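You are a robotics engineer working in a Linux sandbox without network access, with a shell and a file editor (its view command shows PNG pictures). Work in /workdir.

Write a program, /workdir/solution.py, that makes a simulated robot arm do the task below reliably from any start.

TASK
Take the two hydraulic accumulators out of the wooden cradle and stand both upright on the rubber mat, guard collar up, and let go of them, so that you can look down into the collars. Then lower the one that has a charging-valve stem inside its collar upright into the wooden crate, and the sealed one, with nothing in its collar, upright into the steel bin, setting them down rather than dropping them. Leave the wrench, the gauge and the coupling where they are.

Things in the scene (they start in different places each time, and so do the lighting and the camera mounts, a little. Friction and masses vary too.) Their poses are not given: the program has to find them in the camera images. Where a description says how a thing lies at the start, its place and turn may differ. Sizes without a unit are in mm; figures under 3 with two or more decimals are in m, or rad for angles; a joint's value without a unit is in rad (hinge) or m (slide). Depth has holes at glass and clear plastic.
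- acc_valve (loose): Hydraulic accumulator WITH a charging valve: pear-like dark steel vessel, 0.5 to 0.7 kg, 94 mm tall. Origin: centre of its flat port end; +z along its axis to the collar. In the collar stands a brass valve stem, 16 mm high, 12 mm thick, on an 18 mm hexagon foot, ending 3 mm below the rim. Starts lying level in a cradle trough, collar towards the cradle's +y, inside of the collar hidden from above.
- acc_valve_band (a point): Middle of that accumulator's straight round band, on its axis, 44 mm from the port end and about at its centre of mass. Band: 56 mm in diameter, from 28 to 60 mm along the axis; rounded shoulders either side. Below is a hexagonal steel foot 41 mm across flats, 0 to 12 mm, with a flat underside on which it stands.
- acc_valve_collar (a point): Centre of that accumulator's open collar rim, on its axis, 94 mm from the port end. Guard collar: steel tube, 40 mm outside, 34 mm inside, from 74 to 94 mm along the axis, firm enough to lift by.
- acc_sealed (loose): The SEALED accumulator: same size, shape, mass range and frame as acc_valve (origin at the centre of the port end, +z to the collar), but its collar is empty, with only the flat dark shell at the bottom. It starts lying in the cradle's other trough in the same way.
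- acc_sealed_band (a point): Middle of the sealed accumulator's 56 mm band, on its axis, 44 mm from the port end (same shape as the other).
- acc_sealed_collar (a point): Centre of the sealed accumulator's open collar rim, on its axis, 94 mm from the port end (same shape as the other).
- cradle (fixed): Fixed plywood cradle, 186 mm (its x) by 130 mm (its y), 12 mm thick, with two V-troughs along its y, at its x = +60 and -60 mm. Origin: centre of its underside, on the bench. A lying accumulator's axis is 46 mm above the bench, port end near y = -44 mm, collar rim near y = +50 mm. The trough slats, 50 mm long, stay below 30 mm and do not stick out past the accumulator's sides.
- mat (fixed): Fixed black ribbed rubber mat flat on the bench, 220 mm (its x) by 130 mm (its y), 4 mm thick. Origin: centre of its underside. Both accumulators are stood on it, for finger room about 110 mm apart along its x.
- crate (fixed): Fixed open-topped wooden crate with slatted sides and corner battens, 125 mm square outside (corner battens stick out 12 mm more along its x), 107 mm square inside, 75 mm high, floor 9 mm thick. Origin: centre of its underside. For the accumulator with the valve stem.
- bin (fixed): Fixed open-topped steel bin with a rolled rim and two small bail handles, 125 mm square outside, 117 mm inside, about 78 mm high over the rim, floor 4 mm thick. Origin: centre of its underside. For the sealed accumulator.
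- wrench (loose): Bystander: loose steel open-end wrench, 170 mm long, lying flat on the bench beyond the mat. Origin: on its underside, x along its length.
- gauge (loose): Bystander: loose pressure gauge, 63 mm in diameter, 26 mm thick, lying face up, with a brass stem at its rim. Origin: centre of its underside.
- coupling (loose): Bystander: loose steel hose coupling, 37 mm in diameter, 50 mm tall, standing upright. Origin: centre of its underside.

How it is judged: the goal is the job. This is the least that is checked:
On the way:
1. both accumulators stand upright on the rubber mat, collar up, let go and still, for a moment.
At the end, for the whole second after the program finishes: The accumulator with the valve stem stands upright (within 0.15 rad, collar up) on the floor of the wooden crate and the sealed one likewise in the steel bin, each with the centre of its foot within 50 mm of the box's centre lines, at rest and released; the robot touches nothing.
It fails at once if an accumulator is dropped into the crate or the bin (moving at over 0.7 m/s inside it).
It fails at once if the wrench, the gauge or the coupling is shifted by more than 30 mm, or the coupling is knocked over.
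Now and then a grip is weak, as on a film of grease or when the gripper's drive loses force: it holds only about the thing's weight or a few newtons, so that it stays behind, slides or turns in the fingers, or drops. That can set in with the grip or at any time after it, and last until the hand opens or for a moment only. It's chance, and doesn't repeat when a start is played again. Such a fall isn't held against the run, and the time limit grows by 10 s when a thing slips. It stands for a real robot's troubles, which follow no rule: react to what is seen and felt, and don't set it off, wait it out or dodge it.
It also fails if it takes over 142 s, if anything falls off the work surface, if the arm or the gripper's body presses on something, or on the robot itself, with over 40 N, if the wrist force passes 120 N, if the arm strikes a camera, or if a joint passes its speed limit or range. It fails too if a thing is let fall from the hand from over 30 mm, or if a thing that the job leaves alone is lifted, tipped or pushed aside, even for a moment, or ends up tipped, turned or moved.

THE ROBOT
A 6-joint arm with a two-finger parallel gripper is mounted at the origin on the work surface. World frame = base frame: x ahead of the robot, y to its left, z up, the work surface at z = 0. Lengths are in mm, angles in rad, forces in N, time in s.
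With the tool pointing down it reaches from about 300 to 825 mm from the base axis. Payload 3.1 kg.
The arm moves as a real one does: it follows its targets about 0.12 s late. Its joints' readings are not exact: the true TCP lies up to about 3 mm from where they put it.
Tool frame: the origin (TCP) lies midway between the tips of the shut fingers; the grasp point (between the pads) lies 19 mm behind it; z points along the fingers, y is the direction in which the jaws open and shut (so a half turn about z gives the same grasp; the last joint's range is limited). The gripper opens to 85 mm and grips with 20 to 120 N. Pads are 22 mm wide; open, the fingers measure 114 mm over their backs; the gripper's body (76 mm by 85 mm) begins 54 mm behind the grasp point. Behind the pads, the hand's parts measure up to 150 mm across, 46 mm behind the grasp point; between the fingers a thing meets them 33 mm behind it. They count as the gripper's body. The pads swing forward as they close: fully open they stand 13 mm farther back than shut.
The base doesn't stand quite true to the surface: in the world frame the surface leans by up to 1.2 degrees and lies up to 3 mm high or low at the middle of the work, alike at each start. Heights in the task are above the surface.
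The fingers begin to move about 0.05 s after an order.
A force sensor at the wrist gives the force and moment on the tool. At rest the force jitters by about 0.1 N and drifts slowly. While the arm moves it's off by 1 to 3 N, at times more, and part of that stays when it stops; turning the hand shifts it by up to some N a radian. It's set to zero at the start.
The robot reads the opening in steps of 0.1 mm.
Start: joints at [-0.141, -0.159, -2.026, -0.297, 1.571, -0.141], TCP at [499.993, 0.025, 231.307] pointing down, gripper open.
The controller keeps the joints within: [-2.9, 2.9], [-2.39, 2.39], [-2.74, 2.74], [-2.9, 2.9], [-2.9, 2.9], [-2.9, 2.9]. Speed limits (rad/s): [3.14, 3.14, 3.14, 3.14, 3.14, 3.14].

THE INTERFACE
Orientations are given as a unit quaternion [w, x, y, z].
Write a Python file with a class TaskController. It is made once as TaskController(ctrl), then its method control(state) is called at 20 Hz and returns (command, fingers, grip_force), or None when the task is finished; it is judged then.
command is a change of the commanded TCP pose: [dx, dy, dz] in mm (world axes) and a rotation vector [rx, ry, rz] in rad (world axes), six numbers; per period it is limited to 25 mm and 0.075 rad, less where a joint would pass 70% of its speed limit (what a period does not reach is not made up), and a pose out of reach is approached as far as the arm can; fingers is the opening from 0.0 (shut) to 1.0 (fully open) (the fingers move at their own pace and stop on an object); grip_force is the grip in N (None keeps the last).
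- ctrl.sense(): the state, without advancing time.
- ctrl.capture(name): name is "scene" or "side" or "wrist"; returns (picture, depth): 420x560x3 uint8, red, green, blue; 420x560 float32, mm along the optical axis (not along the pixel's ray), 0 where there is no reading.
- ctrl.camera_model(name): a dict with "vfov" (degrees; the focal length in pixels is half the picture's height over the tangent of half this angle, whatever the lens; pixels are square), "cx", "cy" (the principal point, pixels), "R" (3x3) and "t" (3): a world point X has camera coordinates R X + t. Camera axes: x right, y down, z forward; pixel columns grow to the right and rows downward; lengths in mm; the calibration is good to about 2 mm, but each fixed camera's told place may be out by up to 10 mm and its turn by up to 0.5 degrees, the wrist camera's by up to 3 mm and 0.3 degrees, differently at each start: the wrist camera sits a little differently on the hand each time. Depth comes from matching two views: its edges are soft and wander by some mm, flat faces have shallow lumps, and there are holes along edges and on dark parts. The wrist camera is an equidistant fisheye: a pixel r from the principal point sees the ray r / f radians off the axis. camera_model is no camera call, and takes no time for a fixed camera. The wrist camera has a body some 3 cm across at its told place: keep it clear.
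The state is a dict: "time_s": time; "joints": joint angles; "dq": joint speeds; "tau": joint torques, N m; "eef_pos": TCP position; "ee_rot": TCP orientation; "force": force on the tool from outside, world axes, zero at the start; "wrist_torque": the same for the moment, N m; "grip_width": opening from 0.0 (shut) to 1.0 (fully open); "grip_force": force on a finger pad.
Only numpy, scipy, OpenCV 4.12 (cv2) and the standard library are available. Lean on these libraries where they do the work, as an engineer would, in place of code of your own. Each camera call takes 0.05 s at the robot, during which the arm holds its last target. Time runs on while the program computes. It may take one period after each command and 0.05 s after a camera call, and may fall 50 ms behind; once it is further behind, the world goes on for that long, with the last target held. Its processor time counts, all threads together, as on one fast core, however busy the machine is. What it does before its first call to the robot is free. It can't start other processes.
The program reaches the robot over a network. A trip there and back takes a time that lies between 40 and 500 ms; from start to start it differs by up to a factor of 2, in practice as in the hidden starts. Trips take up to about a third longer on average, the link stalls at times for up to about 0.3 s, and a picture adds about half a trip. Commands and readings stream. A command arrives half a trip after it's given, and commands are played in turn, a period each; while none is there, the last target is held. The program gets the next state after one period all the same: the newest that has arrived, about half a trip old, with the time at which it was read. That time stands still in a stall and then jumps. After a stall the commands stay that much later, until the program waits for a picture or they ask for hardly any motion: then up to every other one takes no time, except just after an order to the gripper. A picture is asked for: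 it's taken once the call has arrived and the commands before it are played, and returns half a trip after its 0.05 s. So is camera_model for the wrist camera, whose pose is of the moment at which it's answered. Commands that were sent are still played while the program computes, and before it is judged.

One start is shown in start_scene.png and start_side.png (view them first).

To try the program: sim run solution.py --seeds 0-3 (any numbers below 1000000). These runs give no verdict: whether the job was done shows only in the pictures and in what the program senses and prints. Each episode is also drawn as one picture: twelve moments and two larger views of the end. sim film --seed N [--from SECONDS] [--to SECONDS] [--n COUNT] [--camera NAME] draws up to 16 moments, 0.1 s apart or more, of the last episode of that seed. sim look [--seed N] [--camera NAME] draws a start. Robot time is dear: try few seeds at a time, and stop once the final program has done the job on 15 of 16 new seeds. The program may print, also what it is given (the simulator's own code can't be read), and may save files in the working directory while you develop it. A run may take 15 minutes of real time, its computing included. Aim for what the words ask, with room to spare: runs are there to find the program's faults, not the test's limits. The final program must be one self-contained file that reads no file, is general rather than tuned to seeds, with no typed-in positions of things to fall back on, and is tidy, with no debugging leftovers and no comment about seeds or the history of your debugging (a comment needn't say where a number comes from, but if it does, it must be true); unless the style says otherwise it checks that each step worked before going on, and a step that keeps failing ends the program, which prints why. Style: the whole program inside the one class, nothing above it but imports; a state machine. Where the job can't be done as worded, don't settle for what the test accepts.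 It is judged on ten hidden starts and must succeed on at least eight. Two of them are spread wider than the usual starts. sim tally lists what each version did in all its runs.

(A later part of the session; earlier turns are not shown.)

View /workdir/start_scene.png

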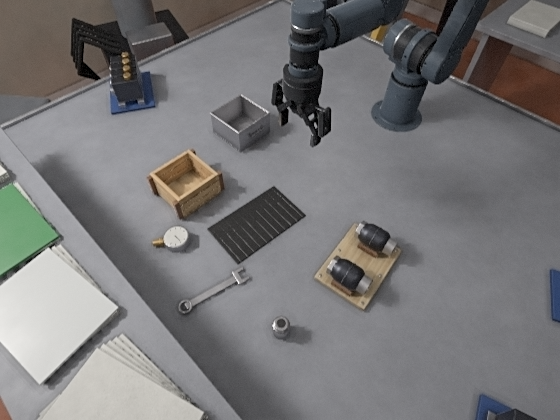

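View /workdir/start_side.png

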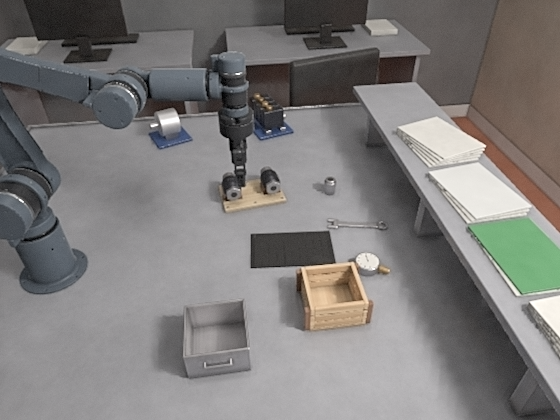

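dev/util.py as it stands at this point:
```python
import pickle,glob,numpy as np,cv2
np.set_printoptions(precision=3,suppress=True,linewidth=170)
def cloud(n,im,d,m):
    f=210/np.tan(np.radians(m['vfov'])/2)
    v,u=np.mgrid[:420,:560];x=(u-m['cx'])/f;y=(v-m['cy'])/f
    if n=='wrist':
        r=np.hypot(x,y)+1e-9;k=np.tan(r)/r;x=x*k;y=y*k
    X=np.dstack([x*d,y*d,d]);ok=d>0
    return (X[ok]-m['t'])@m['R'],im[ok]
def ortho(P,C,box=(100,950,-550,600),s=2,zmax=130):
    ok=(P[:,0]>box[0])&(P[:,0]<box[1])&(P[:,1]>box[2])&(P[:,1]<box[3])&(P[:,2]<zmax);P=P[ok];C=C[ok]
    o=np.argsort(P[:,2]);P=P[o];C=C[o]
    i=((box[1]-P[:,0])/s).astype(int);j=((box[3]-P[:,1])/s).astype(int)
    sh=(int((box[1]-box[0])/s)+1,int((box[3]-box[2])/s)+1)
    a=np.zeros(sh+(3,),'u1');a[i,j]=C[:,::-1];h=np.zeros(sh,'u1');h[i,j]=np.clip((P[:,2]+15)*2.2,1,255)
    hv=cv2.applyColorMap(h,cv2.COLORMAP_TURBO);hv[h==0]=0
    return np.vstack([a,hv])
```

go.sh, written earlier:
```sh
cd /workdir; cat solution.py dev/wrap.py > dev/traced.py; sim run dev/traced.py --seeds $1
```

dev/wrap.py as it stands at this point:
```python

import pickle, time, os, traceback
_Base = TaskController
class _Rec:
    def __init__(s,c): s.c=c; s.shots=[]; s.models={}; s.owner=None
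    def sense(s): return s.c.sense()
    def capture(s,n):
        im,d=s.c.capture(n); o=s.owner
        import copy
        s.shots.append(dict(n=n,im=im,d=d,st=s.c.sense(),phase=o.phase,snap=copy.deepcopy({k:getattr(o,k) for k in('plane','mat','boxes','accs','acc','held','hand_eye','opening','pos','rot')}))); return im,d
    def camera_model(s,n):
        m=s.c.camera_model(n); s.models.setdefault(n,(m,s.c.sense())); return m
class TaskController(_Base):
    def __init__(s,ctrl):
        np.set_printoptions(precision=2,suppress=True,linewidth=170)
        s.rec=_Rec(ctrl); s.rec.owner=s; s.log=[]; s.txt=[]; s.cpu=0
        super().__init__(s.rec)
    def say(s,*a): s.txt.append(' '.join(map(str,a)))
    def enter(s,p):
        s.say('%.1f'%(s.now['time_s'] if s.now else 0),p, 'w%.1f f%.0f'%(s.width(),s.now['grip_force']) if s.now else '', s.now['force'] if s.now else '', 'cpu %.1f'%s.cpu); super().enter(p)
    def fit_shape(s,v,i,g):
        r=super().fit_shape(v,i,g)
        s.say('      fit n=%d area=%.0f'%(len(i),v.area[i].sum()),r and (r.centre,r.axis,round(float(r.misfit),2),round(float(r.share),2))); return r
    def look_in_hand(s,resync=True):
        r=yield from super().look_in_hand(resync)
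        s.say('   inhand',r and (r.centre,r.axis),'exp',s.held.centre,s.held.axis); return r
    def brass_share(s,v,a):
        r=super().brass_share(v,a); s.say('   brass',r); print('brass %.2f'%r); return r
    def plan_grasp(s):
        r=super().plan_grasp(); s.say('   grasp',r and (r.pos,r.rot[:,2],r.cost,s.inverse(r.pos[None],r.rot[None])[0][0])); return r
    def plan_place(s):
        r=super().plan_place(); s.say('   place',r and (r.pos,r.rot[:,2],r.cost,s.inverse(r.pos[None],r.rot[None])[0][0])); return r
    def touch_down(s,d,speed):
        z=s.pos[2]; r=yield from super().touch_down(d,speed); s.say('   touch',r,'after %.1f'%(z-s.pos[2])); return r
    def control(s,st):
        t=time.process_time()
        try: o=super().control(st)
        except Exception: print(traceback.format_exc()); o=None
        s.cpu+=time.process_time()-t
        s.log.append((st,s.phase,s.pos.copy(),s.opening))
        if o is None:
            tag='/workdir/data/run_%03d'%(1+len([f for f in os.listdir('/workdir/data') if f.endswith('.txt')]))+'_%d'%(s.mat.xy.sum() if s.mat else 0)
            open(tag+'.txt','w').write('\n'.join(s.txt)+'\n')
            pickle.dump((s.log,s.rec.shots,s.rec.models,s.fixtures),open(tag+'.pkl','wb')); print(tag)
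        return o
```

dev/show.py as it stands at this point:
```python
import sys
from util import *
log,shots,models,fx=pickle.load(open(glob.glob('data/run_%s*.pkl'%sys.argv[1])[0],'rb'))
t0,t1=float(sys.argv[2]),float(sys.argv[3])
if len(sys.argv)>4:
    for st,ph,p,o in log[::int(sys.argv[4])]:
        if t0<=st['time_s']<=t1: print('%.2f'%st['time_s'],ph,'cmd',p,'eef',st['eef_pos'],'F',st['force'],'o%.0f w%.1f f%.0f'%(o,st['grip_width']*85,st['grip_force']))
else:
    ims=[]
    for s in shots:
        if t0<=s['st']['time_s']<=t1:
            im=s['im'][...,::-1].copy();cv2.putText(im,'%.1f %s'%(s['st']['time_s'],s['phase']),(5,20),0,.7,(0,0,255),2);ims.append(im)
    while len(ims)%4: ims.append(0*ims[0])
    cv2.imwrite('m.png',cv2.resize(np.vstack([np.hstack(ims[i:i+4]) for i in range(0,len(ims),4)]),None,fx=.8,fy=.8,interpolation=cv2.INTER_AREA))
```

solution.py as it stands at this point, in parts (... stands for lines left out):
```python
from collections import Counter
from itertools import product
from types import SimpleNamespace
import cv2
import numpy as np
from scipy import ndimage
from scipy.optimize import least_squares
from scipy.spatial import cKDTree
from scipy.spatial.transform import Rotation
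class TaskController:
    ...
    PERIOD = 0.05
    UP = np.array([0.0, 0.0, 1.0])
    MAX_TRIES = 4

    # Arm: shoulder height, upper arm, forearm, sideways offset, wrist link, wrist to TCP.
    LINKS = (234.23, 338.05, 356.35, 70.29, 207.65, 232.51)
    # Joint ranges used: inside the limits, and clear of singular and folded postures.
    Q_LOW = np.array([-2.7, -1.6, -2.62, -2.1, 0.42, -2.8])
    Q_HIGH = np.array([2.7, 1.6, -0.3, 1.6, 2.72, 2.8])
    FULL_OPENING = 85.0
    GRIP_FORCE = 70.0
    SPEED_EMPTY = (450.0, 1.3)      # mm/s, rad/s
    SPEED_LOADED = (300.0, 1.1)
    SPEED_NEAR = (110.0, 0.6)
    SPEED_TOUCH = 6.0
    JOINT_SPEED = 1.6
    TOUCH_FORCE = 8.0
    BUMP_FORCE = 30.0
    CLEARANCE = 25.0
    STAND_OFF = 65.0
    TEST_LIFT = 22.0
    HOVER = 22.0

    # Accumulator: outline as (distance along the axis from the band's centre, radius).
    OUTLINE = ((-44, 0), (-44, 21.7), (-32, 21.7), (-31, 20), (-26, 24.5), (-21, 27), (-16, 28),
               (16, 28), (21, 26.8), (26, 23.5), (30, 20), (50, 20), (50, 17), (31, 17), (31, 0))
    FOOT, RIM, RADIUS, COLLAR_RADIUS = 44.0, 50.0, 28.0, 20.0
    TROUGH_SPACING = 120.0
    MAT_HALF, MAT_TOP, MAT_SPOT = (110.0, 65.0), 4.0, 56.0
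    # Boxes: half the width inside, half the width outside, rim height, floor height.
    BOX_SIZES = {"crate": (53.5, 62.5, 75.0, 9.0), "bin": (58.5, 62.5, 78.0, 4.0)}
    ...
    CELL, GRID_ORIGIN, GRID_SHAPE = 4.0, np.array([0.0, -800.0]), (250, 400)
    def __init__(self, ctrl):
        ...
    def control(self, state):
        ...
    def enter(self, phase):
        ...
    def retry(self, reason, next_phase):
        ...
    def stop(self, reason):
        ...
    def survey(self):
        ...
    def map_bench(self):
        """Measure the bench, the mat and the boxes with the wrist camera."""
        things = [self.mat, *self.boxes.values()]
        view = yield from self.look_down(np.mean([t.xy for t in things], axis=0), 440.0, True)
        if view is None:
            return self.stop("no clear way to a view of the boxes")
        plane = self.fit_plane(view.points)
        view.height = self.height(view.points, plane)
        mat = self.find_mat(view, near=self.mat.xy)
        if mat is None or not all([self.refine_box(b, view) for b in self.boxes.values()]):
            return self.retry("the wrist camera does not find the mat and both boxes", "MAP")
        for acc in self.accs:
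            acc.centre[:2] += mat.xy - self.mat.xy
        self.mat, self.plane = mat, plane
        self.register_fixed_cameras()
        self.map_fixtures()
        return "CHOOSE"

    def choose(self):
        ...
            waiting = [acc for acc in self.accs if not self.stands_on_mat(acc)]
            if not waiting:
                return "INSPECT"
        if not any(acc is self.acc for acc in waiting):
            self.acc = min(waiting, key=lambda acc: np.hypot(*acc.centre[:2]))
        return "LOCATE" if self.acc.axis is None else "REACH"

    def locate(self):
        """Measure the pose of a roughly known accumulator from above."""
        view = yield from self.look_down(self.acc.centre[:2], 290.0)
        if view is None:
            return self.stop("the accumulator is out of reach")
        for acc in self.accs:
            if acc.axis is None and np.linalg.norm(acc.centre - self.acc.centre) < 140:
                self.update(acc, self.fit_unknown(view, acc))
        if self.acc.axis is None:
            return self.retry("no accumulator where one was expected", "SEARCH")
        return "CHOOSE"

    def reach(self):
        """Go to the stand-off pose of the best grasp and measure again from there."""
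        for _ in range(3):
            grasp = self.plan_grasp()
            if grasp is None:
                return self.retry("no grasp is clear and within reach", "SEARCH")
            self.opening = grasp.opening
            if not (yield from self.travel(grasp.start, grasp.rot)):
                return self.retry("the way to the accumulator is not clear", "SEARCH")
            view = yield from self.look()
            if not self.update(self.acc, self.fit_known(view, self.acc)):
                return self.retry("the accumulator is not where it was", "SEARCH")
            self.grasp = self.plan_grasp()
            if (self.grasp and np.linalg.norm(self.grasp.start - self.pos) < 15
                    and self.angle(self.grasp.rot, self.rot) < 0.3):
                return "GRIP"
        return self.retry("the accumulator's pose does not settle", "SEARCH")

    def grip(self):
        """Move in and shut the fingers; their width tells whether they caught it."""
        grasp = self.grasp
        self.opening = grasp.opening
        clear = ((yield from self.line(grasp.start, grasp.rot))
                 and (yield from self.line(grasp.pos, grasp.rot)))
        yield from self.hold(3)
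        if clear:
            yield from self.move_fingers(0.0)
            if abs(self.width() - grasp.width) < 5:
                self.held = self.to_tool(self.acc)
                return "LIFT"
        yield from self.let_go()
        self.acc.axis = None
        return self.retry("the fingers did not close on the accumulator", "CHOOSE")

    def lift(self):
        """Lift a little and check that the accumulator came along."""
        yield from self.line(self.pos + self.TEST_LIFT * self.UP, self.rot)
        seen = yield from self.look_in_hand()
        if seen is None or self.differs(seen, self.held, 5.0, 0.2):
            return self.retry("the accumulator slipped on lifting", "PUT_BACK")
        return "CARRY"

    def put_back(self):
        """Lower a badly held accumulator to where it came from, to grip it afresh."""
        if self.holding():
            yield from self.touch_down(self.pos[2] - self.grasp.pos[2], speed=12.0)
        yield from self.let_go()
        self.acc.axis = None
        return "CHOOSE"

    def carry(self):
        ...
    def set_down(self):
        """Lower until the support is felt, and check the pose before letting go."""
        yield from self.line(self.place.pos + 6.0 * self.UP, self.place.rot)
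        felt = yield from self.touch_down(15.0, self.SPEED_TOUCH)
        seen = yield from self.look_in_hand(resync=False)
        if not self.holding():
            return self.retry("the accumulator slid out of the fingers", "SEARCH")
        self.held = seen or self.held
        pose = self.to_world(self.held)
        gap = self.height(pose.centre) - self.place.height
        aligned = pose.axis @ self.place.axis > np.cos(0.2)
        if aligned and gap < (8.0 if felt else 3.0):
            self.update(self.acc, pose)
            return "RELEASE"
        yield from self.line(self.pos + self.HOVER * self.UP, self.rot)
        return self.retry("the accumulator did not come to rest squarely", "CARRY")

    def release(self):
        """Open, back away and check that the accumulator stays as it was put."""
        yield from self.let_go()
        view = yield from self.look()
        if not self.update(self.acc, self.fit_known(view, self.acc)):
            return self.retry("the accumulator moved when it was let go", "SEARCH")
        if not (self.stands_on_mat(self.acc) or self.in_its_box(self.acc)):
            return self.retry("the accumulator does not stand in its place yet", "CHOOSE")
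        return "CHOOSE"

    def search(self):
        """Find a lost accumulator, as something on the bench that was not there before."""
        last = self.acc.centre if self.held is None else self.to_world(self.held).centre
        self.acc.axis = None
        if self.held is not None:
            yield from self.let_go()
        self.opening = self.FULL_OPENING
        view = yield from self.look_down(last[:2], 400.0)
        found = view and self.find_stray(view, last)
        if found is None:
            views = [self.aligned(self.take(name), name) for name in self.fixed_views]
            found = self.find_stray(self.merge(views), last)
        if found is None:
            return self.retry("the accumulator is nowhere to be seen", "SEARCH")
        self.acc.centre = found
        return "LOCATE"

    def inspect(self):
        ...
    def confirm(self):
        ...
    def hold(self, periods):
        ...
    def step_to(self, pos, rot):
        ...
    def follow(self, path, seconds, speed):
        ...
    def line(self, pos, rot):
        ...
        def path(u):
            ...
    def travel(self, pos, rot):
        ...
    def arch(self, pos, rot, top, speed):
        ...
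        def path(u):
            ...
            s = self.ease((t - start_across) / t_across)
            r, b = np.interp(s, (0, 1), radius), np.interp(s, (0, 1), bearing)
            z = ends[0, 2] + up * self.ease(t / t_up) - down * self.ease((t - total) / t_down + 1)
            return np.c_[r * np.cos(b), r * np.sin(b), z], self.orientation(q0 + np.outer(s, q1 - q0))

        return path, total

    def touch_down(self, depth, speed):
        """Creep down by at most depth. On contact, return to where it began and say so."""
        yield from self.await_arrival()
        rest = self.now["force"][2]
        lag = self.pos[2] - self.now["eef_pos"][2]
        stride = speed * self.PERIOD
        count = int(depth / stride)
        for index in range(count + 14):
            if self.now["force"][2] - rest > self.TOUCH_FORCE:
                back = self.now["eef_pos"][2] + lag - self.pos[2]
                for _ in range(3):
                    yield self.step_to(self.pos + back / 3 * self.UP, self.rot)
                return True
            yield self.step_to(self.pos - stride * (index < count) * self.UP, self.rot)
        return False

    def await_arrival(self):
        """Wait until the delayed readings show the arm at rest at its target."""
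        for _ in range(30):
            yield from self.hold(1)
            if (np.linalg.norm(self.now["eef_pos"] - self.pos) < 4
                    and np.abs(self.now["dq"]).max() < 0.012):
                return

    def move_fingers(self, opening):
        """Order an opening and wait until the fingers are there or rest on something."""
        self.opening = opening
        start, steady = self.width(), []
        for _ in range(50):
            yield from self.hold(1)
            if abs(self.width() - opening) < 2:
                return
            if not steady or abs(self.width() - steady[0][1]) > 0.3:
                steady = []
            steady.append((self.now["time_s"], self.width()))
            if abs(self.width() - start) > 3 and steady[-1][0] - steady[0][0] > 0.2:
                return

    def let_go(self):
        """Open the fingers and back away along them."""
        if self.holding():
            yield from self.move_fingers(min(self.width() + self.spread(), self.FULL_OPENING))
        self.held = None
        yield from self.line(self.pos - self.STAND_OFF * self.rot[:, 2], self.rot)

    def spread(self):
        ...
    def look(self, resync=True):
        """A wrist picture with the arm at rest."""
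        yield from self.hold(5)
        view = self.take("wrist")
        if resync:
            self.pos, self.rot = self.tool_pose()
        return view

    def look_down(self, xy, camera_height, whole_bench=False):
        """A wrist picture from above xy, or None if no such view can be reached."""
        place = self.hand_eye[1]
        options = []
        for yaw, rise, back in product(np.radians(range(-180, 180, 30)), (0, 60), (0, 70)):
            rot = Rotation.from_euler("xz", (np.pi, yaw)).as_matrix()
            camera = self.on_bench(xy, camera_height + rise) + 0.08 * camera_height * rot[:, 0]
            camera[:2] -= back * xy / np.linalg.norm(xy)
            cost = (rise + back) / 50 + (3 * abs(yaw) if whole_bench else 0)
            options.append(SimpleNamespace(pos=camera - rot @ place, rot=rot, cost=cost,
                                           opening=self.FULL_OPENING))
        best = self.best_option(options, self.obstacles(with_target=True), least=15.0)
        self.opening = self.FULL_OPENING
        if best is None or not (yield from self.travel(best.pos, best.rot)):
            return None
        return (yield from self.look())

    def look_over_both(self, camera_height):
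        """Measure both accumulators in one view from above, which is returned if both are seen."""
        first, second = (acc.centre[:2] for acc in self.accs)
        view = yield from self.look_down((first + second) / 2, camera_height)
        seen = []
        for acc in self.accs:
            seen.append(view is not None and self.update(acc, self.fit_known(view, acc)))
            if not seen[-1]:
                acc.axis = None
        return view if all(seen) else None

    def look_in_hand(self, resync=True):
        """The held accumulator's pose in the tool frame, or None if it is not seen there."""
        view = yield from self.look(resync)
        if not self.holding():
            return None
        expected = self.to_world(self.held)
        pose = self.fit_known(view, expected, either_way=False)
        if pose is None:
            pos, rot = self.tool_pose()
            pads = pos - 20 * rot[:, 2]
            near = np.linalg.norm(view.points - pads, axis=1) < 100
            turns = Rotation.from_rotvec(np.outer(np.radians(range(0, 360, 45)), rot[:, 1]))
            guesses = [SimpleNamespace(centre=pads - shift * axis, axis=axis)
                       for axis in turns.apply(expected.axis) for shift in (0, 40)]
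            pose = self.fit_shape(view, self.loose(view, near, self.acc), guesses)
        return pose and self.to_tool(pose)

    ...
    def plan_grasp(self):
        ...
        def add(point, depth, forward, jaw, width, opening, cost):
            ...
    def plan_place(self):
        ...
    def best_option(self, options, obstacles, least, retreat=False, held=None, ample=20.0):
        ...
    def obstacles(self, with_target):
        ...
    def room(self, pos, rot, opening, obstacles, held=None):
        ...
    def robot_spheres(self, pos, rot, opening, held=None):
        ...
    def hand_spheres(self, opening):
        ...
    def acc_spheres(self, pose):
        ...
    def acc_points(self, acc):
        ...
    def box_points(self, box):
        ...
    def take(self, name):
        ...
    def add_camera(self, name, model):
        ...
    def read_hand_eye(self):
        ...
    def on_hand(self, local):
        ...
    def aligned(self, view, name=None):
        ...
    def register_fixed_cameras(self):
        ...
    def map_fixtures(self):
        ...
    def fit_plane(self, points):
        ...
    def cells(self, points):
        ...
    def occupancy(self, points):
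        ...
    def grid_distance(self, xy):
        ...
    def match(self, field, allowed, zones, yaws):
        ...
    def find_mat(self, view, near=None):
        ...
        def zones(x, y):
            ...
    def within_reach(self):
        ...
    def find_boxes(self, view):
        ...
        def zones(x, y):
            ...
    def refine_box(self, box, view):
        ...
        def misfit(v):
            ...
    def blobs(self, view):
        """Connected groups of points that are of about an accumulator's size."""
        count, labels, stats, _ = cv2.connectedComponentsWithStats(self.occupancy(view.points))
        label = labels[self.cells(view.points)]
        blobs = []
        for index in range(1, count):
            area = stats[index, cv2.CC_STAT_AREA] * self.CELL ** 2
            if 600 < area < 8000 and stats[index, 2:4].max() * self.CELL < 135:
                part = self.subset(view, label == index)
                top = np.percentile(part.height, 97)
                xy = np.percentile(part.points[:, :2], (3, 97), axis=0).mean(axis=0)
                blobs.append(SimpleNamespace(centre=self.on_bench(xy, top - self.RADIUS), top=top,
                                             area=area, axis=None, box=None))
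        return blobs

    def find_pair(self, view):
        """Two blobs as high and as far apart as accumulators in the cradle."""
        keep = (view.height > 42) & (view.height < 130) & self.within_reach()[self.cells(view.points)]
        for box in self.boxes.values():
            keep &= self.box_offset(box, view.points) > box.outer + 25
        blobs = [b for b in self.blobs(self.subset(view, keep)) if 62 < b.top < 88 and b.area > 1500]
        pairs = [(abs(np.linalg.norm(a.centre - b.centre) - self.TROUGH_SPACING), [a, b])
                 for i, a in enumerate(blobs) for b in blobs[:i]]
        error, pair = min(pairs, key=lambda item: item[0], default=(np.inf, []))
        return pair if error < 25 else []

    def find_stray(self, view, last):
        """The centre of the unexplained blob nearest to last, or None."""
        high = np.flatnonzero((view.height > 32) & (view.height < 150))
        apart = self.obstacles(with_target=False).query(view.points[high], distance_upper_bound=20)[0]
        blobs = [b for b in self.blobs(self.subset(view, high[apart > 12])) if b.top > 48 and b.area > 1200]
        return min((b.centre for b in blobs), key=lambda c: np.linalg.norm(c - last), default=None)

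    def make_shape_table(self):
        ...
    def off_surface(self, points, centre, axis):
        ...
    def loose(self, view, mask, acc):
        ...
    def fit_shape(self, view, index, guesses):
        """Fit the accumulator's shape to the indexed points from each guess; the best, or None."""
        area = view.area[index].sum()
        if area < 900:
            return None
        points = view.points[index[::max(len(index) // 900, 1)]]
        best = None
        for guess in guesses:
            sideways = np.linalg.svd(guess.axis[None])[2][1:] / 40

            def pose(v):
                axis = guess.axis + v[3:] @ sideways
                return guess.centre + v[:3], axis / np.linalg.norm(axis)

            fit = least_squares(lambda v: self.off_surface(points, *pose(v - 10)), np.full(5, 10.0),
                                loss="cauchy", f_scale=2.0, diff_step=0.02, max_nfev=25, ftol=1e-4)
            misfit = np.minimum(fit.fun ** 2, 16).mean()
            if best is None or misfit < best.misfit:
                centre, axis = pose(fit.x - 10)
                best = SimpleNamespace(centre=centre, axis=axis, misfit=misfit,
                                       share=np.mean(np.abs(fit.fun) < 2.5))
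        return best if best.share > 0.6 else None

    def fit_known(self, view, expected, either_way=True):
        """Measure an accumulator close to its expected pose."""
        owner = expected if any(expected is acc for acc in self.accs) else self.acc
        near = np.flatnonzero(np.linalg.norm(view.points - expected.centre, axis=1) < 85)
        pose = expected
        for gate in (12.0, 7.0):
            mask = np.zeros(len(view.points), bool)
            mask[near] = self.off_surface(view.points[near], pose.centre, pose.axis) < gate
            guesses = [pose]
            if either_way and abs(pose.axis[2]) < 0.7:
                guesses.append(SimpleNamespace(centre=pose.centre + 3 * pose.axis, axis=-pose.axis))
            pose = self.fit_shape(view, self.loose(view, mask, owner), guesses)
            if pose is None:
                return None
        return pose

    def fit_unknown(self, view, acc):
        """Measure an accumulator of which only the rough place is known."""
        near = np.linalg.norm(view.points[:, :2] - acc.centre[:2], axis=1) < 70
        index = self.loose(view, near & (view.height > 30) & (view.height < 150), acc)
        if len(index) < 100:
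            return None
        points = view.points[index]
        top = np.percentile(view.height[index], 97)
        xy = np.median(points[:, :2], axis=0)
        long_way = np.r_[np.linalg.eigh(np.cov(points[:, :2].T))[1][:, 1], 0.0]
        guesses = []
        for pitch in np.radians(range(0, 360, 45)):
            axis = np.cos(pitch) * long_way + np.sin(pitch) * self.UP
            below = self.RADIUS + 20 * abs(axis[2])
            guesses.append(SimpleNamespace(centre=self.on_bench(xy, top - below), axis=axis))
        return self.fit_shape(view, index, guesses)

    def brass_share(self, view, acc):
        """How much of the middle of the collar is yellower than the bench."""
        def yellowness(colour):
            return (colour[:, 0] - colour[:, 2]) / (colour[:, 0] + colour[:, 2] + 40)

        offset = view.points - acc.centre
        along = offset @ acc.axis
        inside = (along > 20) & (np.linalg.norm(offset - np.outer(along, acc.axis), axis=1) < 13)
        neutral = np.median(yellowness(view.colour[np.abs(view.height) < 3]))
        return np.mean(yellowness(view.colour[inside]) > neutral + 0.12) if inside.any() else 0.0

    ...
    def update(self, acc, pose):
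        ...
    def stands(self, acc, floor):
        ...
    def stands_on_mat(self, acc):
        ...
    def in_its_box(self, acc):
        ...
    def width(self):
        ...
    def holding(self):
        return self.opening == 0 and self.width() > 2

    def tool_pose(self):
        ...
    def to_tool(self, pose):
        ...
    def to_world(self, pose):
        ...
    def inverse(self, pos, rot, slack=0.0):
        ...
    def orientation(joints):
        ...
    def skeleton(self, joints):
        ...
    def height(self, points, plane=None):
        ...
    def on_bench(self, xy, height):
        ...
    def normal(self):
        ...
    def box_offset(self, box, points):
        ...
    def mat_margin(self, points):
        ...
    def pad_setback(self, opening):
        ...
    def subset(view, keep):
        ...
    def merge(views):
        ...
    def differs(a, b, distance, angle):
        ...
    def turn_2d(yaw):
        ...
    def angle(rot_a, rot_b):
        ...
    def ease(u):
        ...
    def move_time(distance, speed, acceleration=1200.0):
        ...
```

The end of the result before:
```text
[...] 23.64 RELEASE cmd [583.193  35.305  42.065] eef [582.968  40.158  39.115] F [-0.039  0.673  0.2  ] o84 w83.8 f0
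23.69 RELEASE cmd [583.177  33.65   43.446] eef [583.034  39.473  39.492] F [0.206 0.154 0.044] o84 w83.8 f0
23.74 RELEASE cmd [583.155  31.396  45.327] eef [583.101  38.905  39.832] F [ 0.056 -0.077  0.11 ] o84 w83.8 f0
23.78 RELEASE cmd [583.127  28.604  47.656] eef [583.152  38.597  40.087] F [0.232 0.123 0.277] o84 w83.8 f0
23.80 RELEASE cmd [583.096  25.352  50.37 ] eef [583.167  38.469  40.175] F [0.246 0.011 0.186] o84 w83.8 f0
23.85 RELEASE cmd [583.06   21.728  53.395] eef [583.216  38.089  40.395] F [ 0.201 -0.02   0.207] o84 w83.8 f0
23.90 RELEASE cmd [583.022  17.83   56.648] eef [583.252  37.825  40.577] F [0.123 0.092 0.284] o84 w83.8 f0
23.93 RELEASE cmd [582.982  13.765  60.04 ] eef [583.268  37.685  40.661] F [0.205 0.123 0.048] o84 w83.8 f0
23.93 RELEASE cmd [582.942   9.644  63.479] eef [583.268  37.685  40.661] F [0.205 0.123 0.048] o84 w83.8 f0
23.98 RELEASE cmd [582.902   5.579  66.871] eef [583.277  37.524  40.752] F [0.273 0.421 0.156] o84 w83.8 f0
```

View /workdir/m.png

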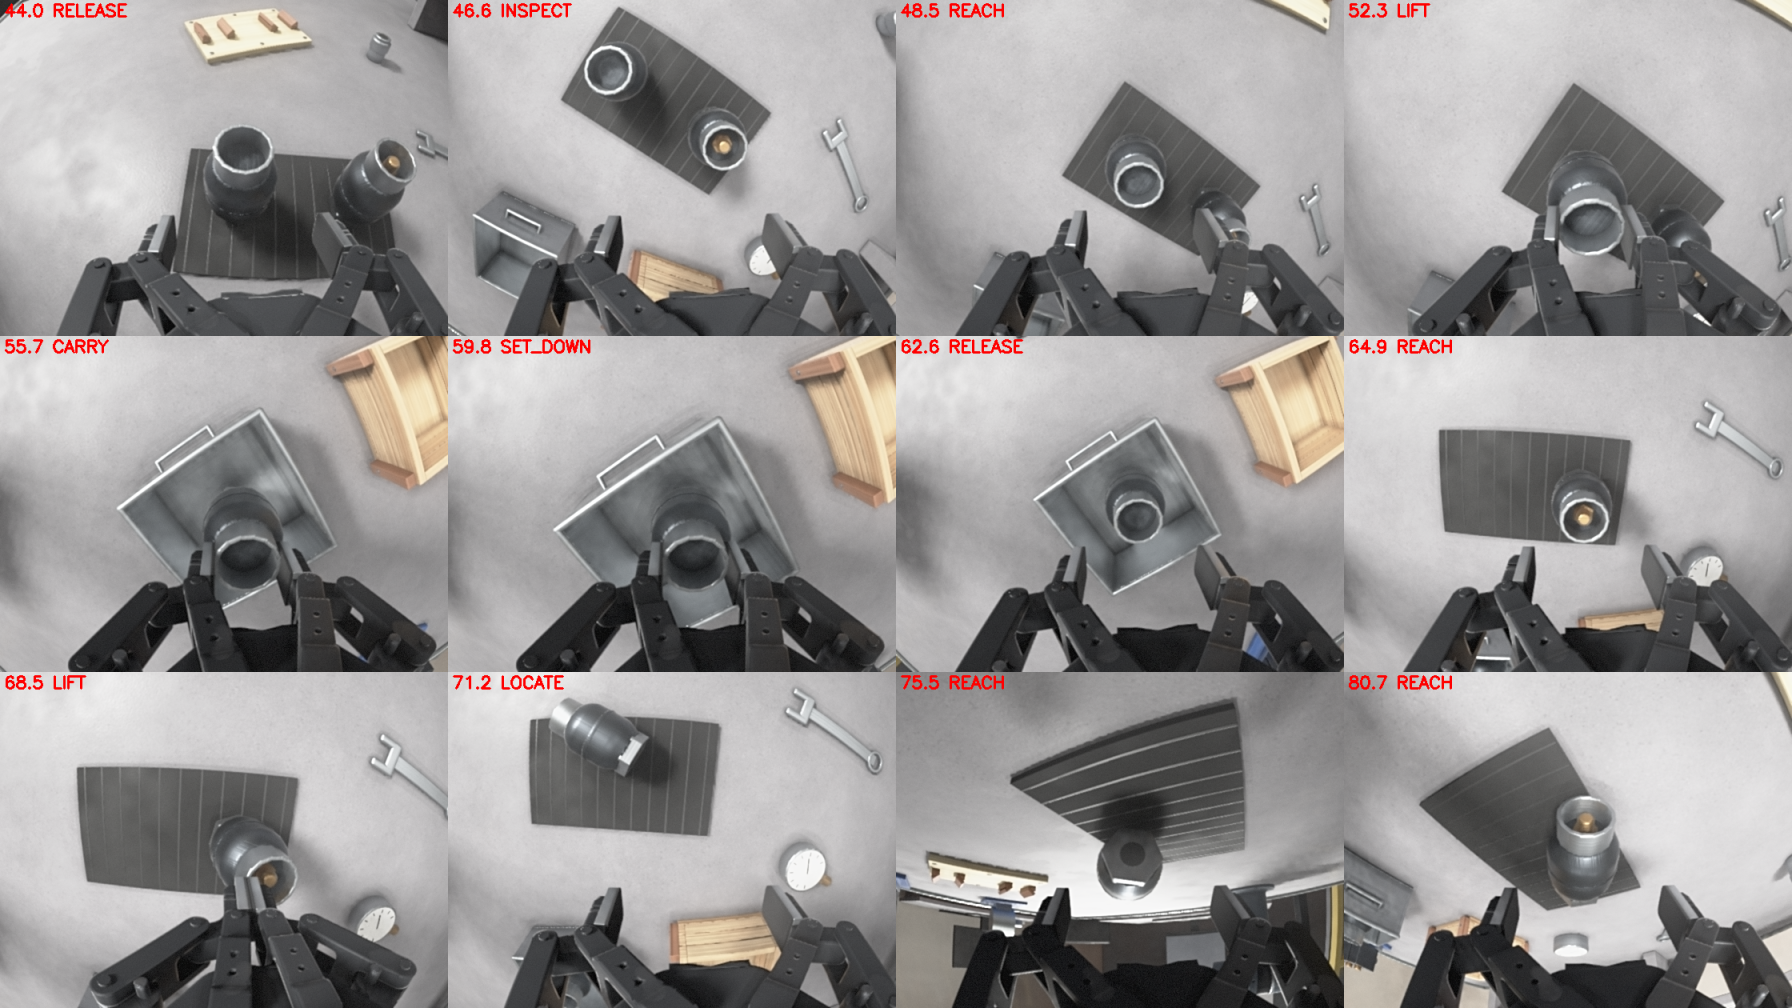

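```bash
cd /workdir; python3 - <<'E'
s=open('solution.py').read()
def rep(a,b,n=1):
    global s
    assert s.count(a)==n,(a,s.count(a)); s=s.replace(a,b)
rep('''    GRIP_FORCE = 70.0
''','''    GRIP_OPENING = 26.0             # ordered for a grip: fingers that slip off cannot pinch the rim
    GRIP_FORCE = 70.0
''')
rep("SPEED_TOUCH = 6.0","SPEED_TOUCH = 8.0")
rep("TOUCH_FORCE = 8.0","TOUCH_FORCE = 6.0")
rep("TEST_LIFT = 22.0","TEST_LIFT = 11.0")
rep("self.move_fingers(0.0)","self.move_fingers(self.GRIP_OPENING)")
rep("return self.opening == 0 and self.width() > 2","return self.opening == self.GRIP_OPENING and self.width() > self.GRIP_OPENING + 3")
rep("self.differs(seen, self.held, 5.0, 0.2)","self.differs(seen, self.held, 4.5, 0.2)")
rep('''        if self.holding():
            yield from self.touch_down(self.pos[2] - self.grasp.pos[2], speed=12.0)
''','''        if self.holding():
            yield from self.touch_down(self.grasp.pos[2], self.now["force"][2])
''')
rep('''        yield from self.line(self.place.pos + 6.0 * self.UP, self.place.rot)
        felt = yield from self.touch_down(15.0, self.SPEED_TOUCH)
''','''        hanging = self.now["force"][2]
        yield from self.line(self.place.pos + 5.0 * self.UP, self.place.rot)
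        felt = yield from self.touch_down(self.place.pos[2] - 9.0, hanging)
''')
a=s.index("    def touch_down(");b=s.index("    def move_fingers(")
s=s[:a]+'''    def touch_down(self, lowest, hanging):
        """Creep down, at most to lowest, until the upward force rises above hanging.

        On contact, take back the travel that was ordered while the reading was on its way.
        """
        stride = self.SPEED_TOUCH * self.PERIOD
        count = int((self.pos[2] - lowest) / stride)
        for index in range(count + 14):
            if self.now["force"][2] - hanging > self.TOUCH_FORCE:
                back = np.clip(self.now["eef_pos"][2] - self.pos[2], 0.0, 8.0)
                for _ in range(3):
                    yield self.step_to(self.pos + back / 3 * self.UP, self.rot)
                return True
            yield self.step_to(self.pos - stride * (index < count) * self.UP, self.rot)
        return False

'''+s[b:]
rep('''        if self.holding():
            yield from self.move_fingers(min(self.width() + self.spread(), self.FULL_OPENING))
''','''        if self.opening == self.GRIP_OPENING:
            yield from self.move_fingers(min(self.width() + self.spread(), self.FULL_OPENING))
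''')
open('solution.py','w').write(s)
w=open('dev/wrap.py').read()
w=w.replace("s.say('   touch',r,'after %.1f'%(z-s.pos[2]))","s.say('   touch',r,'after %.1f'%(z-s.pos[2]))")
w=w.replace("print(tag)","print(tag, 'peak', max((round(float(np.linalg.norm(l[0]['force'])),1),l[1],l[0]['time_s']) for l in s.log))")
open('dev/wrap.py','w').write(w)
E
cat > dev/replay.py <<'E'
import sys; sys.path.insert(0,'/workdir')
from util import *
from solution import TaskController as T
from types import SimpleNamespace as N
import copy
def load(tag): return pickle.load(open(glob.glob('data/run_%s*.pkl'%tag)[0],'rb'))
def restore(run,s,cls=T):
    log,shots,models,fx=run
    class C:
        def capture(_,n): return s['im'],s['d']
        def sense(_): return s['st']
        def camera_model(_,n): return models[n][0]
    c=cls(C()); c.now=s['st']
    for k,v in copy.deepcopy(s['snap']).items(): setattr(c,k,v)
    c.fixtures=fx
    return c,c.take(s['n'])
E
cat > dev/t1.py <<'E'
from replay import *
for tag in sys.argv[1:]:
  run=load(tag)
  print(sorted([(round(float(np.linalg.norm(l[0]['force'])),1),l[1],l[0]['time_s']) for l in run[0]])[-3:])
  for s in run[1]:
    if s['phase']=='LOCATE':
        c,v=restore(run,s)
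        for acc in c.accs:
            if acc.axis is not None: continue
            p=c.fit_unknown(v,acc)
            if p is None: print('none'); continue
            p2=c.fit_known(v,N(centre=p.centre,axis=p.axis)) 
            c.acc=acc
            q=p2 or p
            idx=c.loose(v,(c.off_surface(v.points,q.centre,q.axis)<12)&(v.height>30),acc)
            print(s['st']['time_s'],p,p2,[getattr(c.fit_shape(v,idx,[N(centre=q.centre,axis=k*q.axis)]),'misfit',0) for k in(1,-1)],sep='\n   ')
E
python3 dev/t1.py 001
```

```text
[(21.8, 'RELEASE', 91.9917), (22.9, 'RELEASE', 40.8333), (22.9, 'SET_DOWN', 40.7833)]
7.8167
   namespace(centre=array([557.467, 365.26 ,  50.163]), axis=array([-0.33 ,  0.944,  0.009]), misfit=np.float64(0.9208129703008747), share=np.float64(0.987987987987988))
   namespace(centre=array([557.4  , 365.089,  50.106]), axis=array([-0.329,  0.944,  0.01 ]), misfit=np.float64(1.2823024678291501), share=np.float64(0.958252427184466))
   [np.float64(0.9205191973910624), np.float64(1.036748788038206)]
7.8167
   namespace(centre=array([446.391, 319.952,  49.755]), axis=array([-0.357,  0.934, -0.003]), misfit=np.float64(0.5721835618809012), share=np.float64(1.0))
   namespace(centre=array([446.374, 319.966,  49.751]), axis=array([-0.359,  0.933, -0.004]), misfit=np.float64(0.5742928714499558), share=np.float64(1.0))
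   [np.float64(0.5721713053689399), np.float64(0.8224582823569265)]
71.15
   namespace(centre=array([537.189,  55.083,  29.944]), axis=array([ 0.808, -0.483, -0.337]), misfit=np.float64(1.4957384443376234), share=np.float64(0.9430132708821234))
   namespace(centre=array([527.265,  60.999,  33.263]), axis=array([ 0.814, -0.541, -0.212]), misfit=np.float64(2.0000228722813307), share=np.float64(0.9219251336898395))
   [np.float64(0.8959356451301702), np.float64(0.7290089236130685)]
```

```bash
cd /workdir; cat > dev/t2.py <<'E'
from replay import *
run=load('001');ims=[]
for s in run[1]:
    if round(s['st']['time_s']) in (8,11,29,33,44,81) :
        c,v=restore(run,s)
        if s['phase']=='LOCATE': p=c.fit_unknown(v,c.acc)
        elif c.held: p=c.fit_known(v,c.to_world(c.held))
        else: p=c.fit_known(v,c.acc)
        o=v.points-p.centre;a=o@p.axis;r=np.linalg.norm(o-np.outer(a,p.axis),axis=1);k=(abs(a)<60)&(r<45)
        im=np.full((230,600,3),(60,30,0),'u1');im[(225-r[k]*5).astype(int),(300+a[k]*5).astype(int)]=v.colour[k][:,::-1]
        cv2.polylines(im,[np.array([(300+5*x,225-5*y) for x,y in c.OUTLINE],np.int32)],False,(0,0,255));ims.append(im)
cv2.imwrite('m.png',np.vstack([np.hstack(ims[:3]),np.hstack(ims[3:6])]))
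E
python3 dev/t2.py
```

View /workdir/m.png

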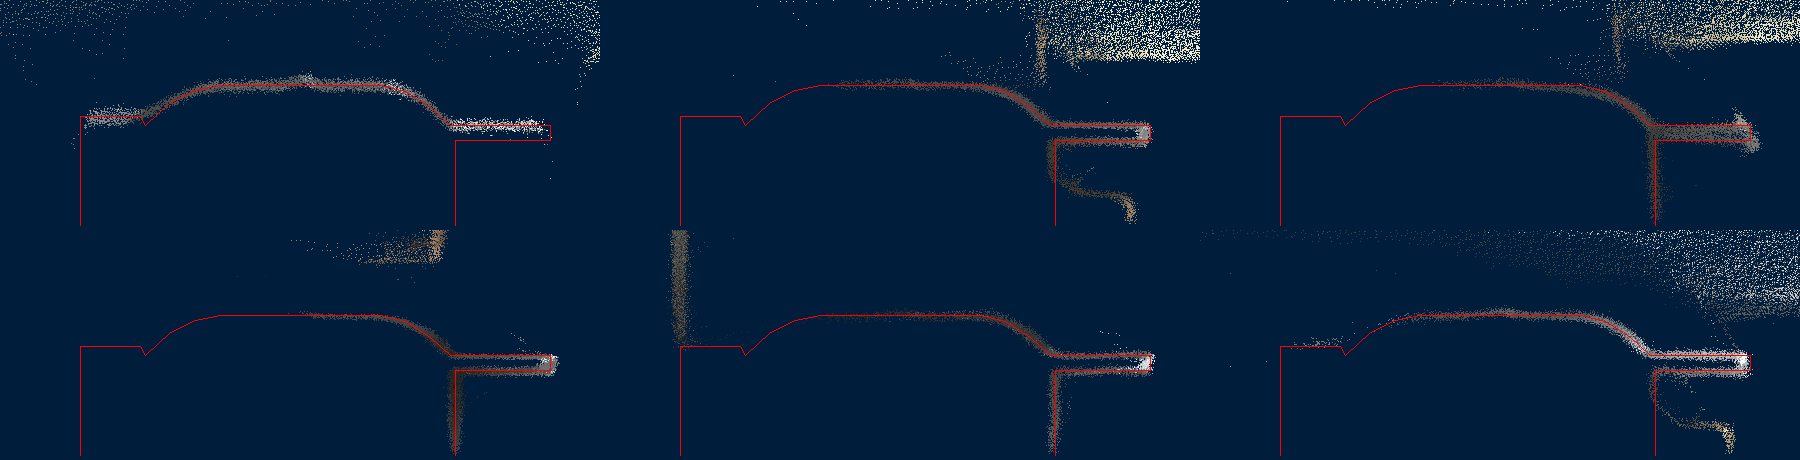

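```bash
cd /workdir; python3 - <<'E'
s=open('solution.py').read()
def rep(a,b,n=1):
    global s
    assert s.count(a)==n,(a,s.count(a)); s=s.replace(a,b)
def between(a,b,new):
    global s
    i=s.index(a);j=s.index(b,i); s=s[:i]+new+s[j:]
rep("(-32, 21.7), (-31, 20), (-26, 24.5), (-21, 27)","(-31, 21.7), (-26, 25), (-21, 27)")
between("    def locate(self):","    def reach(self):",'''    def locate(self):
        """Measure a roughly known accumulator, from where one of its ends shows."""
        group = [acc for acc in self.accs
                 if acc.axis is None and np.linalg.norm(acc.centre - self.acc.centre) < 140]
        xy = np.mean([acc.centre[:2] for acc in group], axis=0)
        boxed = any(self.box_offset(box, xy) < box.outer for box in self.boxes.values())
        view = yield from self.look_down(xy, 310.0, along=None if boxed else self.acc.long_way)
        if view is None:
            return self.retry("no view of the accumulator can be reached", "SEARCH")
        for acc in group:
            self.update(acc, self.fit_unknown(view, acc))
        if self.acc.axis is None:
            return self.retry("no accumulator where one was expected", "SEARCH")
        return "CHOOSE"

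''')
between("    def look_down(","    def look_over_both",'''    def look_down(self, xy, camera_height, along=None):
        """A wrist picture from above xy, or None if no such view can be reached.

        Given a level direction, the picture's long side lies along it and the camera stands
        off that way, to look at xy slantwise.
        """
        if along is None:
            views = product(np.radians(range(-180, 180, 30)), (0.0,))
        else:
            views = product(np.arctan2(along[1], along[0]) + np.array([-0.5, 0.5]) * np.pi,
                            (-0.4, 0.4))
        options = []
        for (yaw, slant), rise, back in product(views, (0, 60), (0, 70)):
            rot = Rotation.from_euler("xz", (np.pi, yaw)).as_matrix()
            camera = self.on_bench(xy, camera_height + rise) + rot @ (0.08, slant, 0) * camera_height
            camera[:2] -= back * xy / np.linalg.norm(xy)
            options.append(SimpleNamespace(pos=camera - rot @ self.hand_eye[1], rot=rot,
                                           cost=(rise + back) / 50, opening=self.FULL_OPENING))
        best = self.best_option(options, self.obstacles(with_target=True), least=15.0)
        self.opening = self.FULL_OPENING
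        if best is None or not (yield from self.travel(best.pos, best.rot)):
            return None
        return (yield from self.look())

''')
rep("axis=0), 440.0, True)","axis=0), 440.0)")
rep('''                blobs.append(SimpleNamespace(centre=self.on_bench(xy, top - self.RADIUS), top=top,
                                             area=area, axis=None, box=None))''','''                long_way = np.linalg.eigh(np.cov(part.points[:, :2].T))[1][:, 1]
                blobs.append(SimpleNamespace(centre=self.on_bench(xy, top - self.RADIUS), top=top,
                                             area=area, long_way=long_way, axis=None, box=None))''')
rep('''        return pair if error < 25 else []
''','''        if error > 25:
            return []
        for acc in pair:
            acc.long_way = np.cross(pair[0].centre - pair[1].centre, self.UP)[:2] / self.TROUGH_SPACING
        return pair
''')
rep('"""The centre of the unexplained blob nearest to last, or None."""','"""The unexplained blob nearest to last, or None."""')
rep("return min((b.centre for b in blobs), key=lambda c: np.linalg.norm(c - last), default=None)","return min(blobs, key=lambda blob: np.linalg.norm(blob.centre - last), default=None)")
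rep("        self.acc.centre = found\n","        self.acc.centre, self.acc.long_way = found.centre, found.long_way\n")
between("    def fit_unknown(","    def brass_share",'''    def fit_unknown(self, view, acc):
        """Measure an accumulator of which only the rough place is known."""
        near = np.linalg.norm(view.points[:, :2] - acc.centre[:2], axis=1) < 120
        index = self.loose(view, near & (view.height > 32) & (view.height < 150), acc)
        blob = min(self.blobs(self.subset(view, index)), default=None,
                   key=lambda blob: np.linalg.norm(blob.centre - acc.centre))
        if blob is None or np.linalg.norm((blob.centre - acc.centre)[:2]) > 50:
            return None
        index = index[np.linalg.norm(view.points[index, :2] - blob.centre[:2], axis=1) < 62]
        guesses = []
        for pitch in np.radians(range(0, 360, 45)):
            axis = np.r_[np.cos(pitch) * blob.long_way, np.sin(pitch)]
            guesses.append(SimpleNamespace(centre=blob.centre - 20 * abs(axis[2]) * self.UP, axis=axis))
        pose = self.fit_shape(view, index, guesses)
        return pose and self.fit_known(view, pose, acc)

''')
rep('''    def fit_known(self, view, expected, either_way=True):
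        """Measure an accumulator close to its expected pose."""
        owner = expected if any(expected is acc for acc in self.accs) else self.acc
''','''    def fit_known(self, view, expected, acc):
        """Measure acc close to an expected pose; if it lies free, either way round."""
''')
rep("if either_way and abs(pose.axis[2]) < 0.7:","if self.held is None and abs(pose.axis[2]) < 0.7:")
rep("SimpleNamespace(centre=pose.centre + 3 * pose.axis, axis=-pose.axis)","SimpleNamespace(centre=pose.centre + 3 * pose.axis, axis=-pose.axis)")
rep("self.loose(view, mask, owner)","self.loose(view, mask, acc)")
rep("self.fit_known(view, self.acc)","self.fit_known(view, self.acc, self.acc)",2)
rep("self.fit_known(view, acc))","self.fit_known(view, acc, acc))")
rep("self.fit_known(view, expected, either_way=False)","self.fit_known(view, expected, self.acc)")
rep('''        area = view.area[index].sum()
        if area < 900:''','''        if view.area[index].sum() < 700:''')
open('solution.py','w').write(s)
w=open('dev/wrap.py').read()
w=w.replace("""        r=super().fit_shape(v,i,g)
""","""        r=super().fit_shape(v,i,g)
        if len(g)==2 and s.phase=='LOCATE': s.say('      ways',[round(float(getattr(_Base.fit_shape(s,v,i,[x]),'misfit',99)),2) for x in g])
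""")
open('dev/wrap.py','w').write(w)
E
sh dev/go.sh 2-5
```

```text
seed 2: ran (84.64 s, 3.04 s of it while the program computed)
  peaks (forces smoothed over 0.04 s; joint_speed as a share of its limit): {'wrist_N': 40.9, 'joint_speed': 0.33}
  printed:
    brass 0.00
    brass 0.58
    Done at 82.9 s: valve in the crate, sealed one in the bin.
    /workdir/data/run_004_572 peak (36.0, 'RELEASE', 41.6417)
seed 3: ran (100.54 s, 3.62 s of it while the program computed)
  peaks (forces smoothed over 0.04 s; joint_speed as a share of its limit): {'wrist_N': 33.99, 'joint_speed': 0.39}
  printed:
    14.0 s, LIFT: the accumulator slipped on lifting; going on with PUT_BACK
    43.8 s, LIFT: the accumulator slipped on lifting; going on with PUT_BACK
    brass 0.00
    brass 0.56
    Done at 98.9 s: valve in the crate, sealed one in the bin.
    /workdir/data/run_005_576 peak (34.1, 'PUT_BACK', 45.6917)
seed 4: ran (75.73 s, 2.99 s of it while the program computed)
  peaks (forces smoothed over 0.04 s; joint_speed as a share of its limit): {'wrist_N': 25.75, 'joint_speed': 0.34}
  printed:
    brass 0.00
    brass 0.45
    Done at 74.1 s: valve in the crate, sealed one in the bin.
    /workdir/data/run_003_576 peak (21.0, 'RELEASE', 37.5833)
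seed 5: ran (73.08 s, 3.07 s of it while the program computed)
  peaks (forces smoothed over 0.04 s; joint_speed as a share of its limit): {'wrist_N': 28.45, 'joint_speed': 0.31}
  printed:
    brass 0.52
    brass 0.00
    Done at 71.5 s: valve in the crate, sealed one in the bin.
    /workdir/data/run_002_616 peak (28.3, 'RELEASE', 36.575)
seed 2 drawn, picture: /workdir/pics/film_6_2.png
seed 3 drawn, picture: /workdir/pics/film_6_3.png
seed 4 drawn, picture: /workdir/pics/film_6_4.png
seed 5 drawn, picture: /workdir/pics/film_6_5.png
4 run
```

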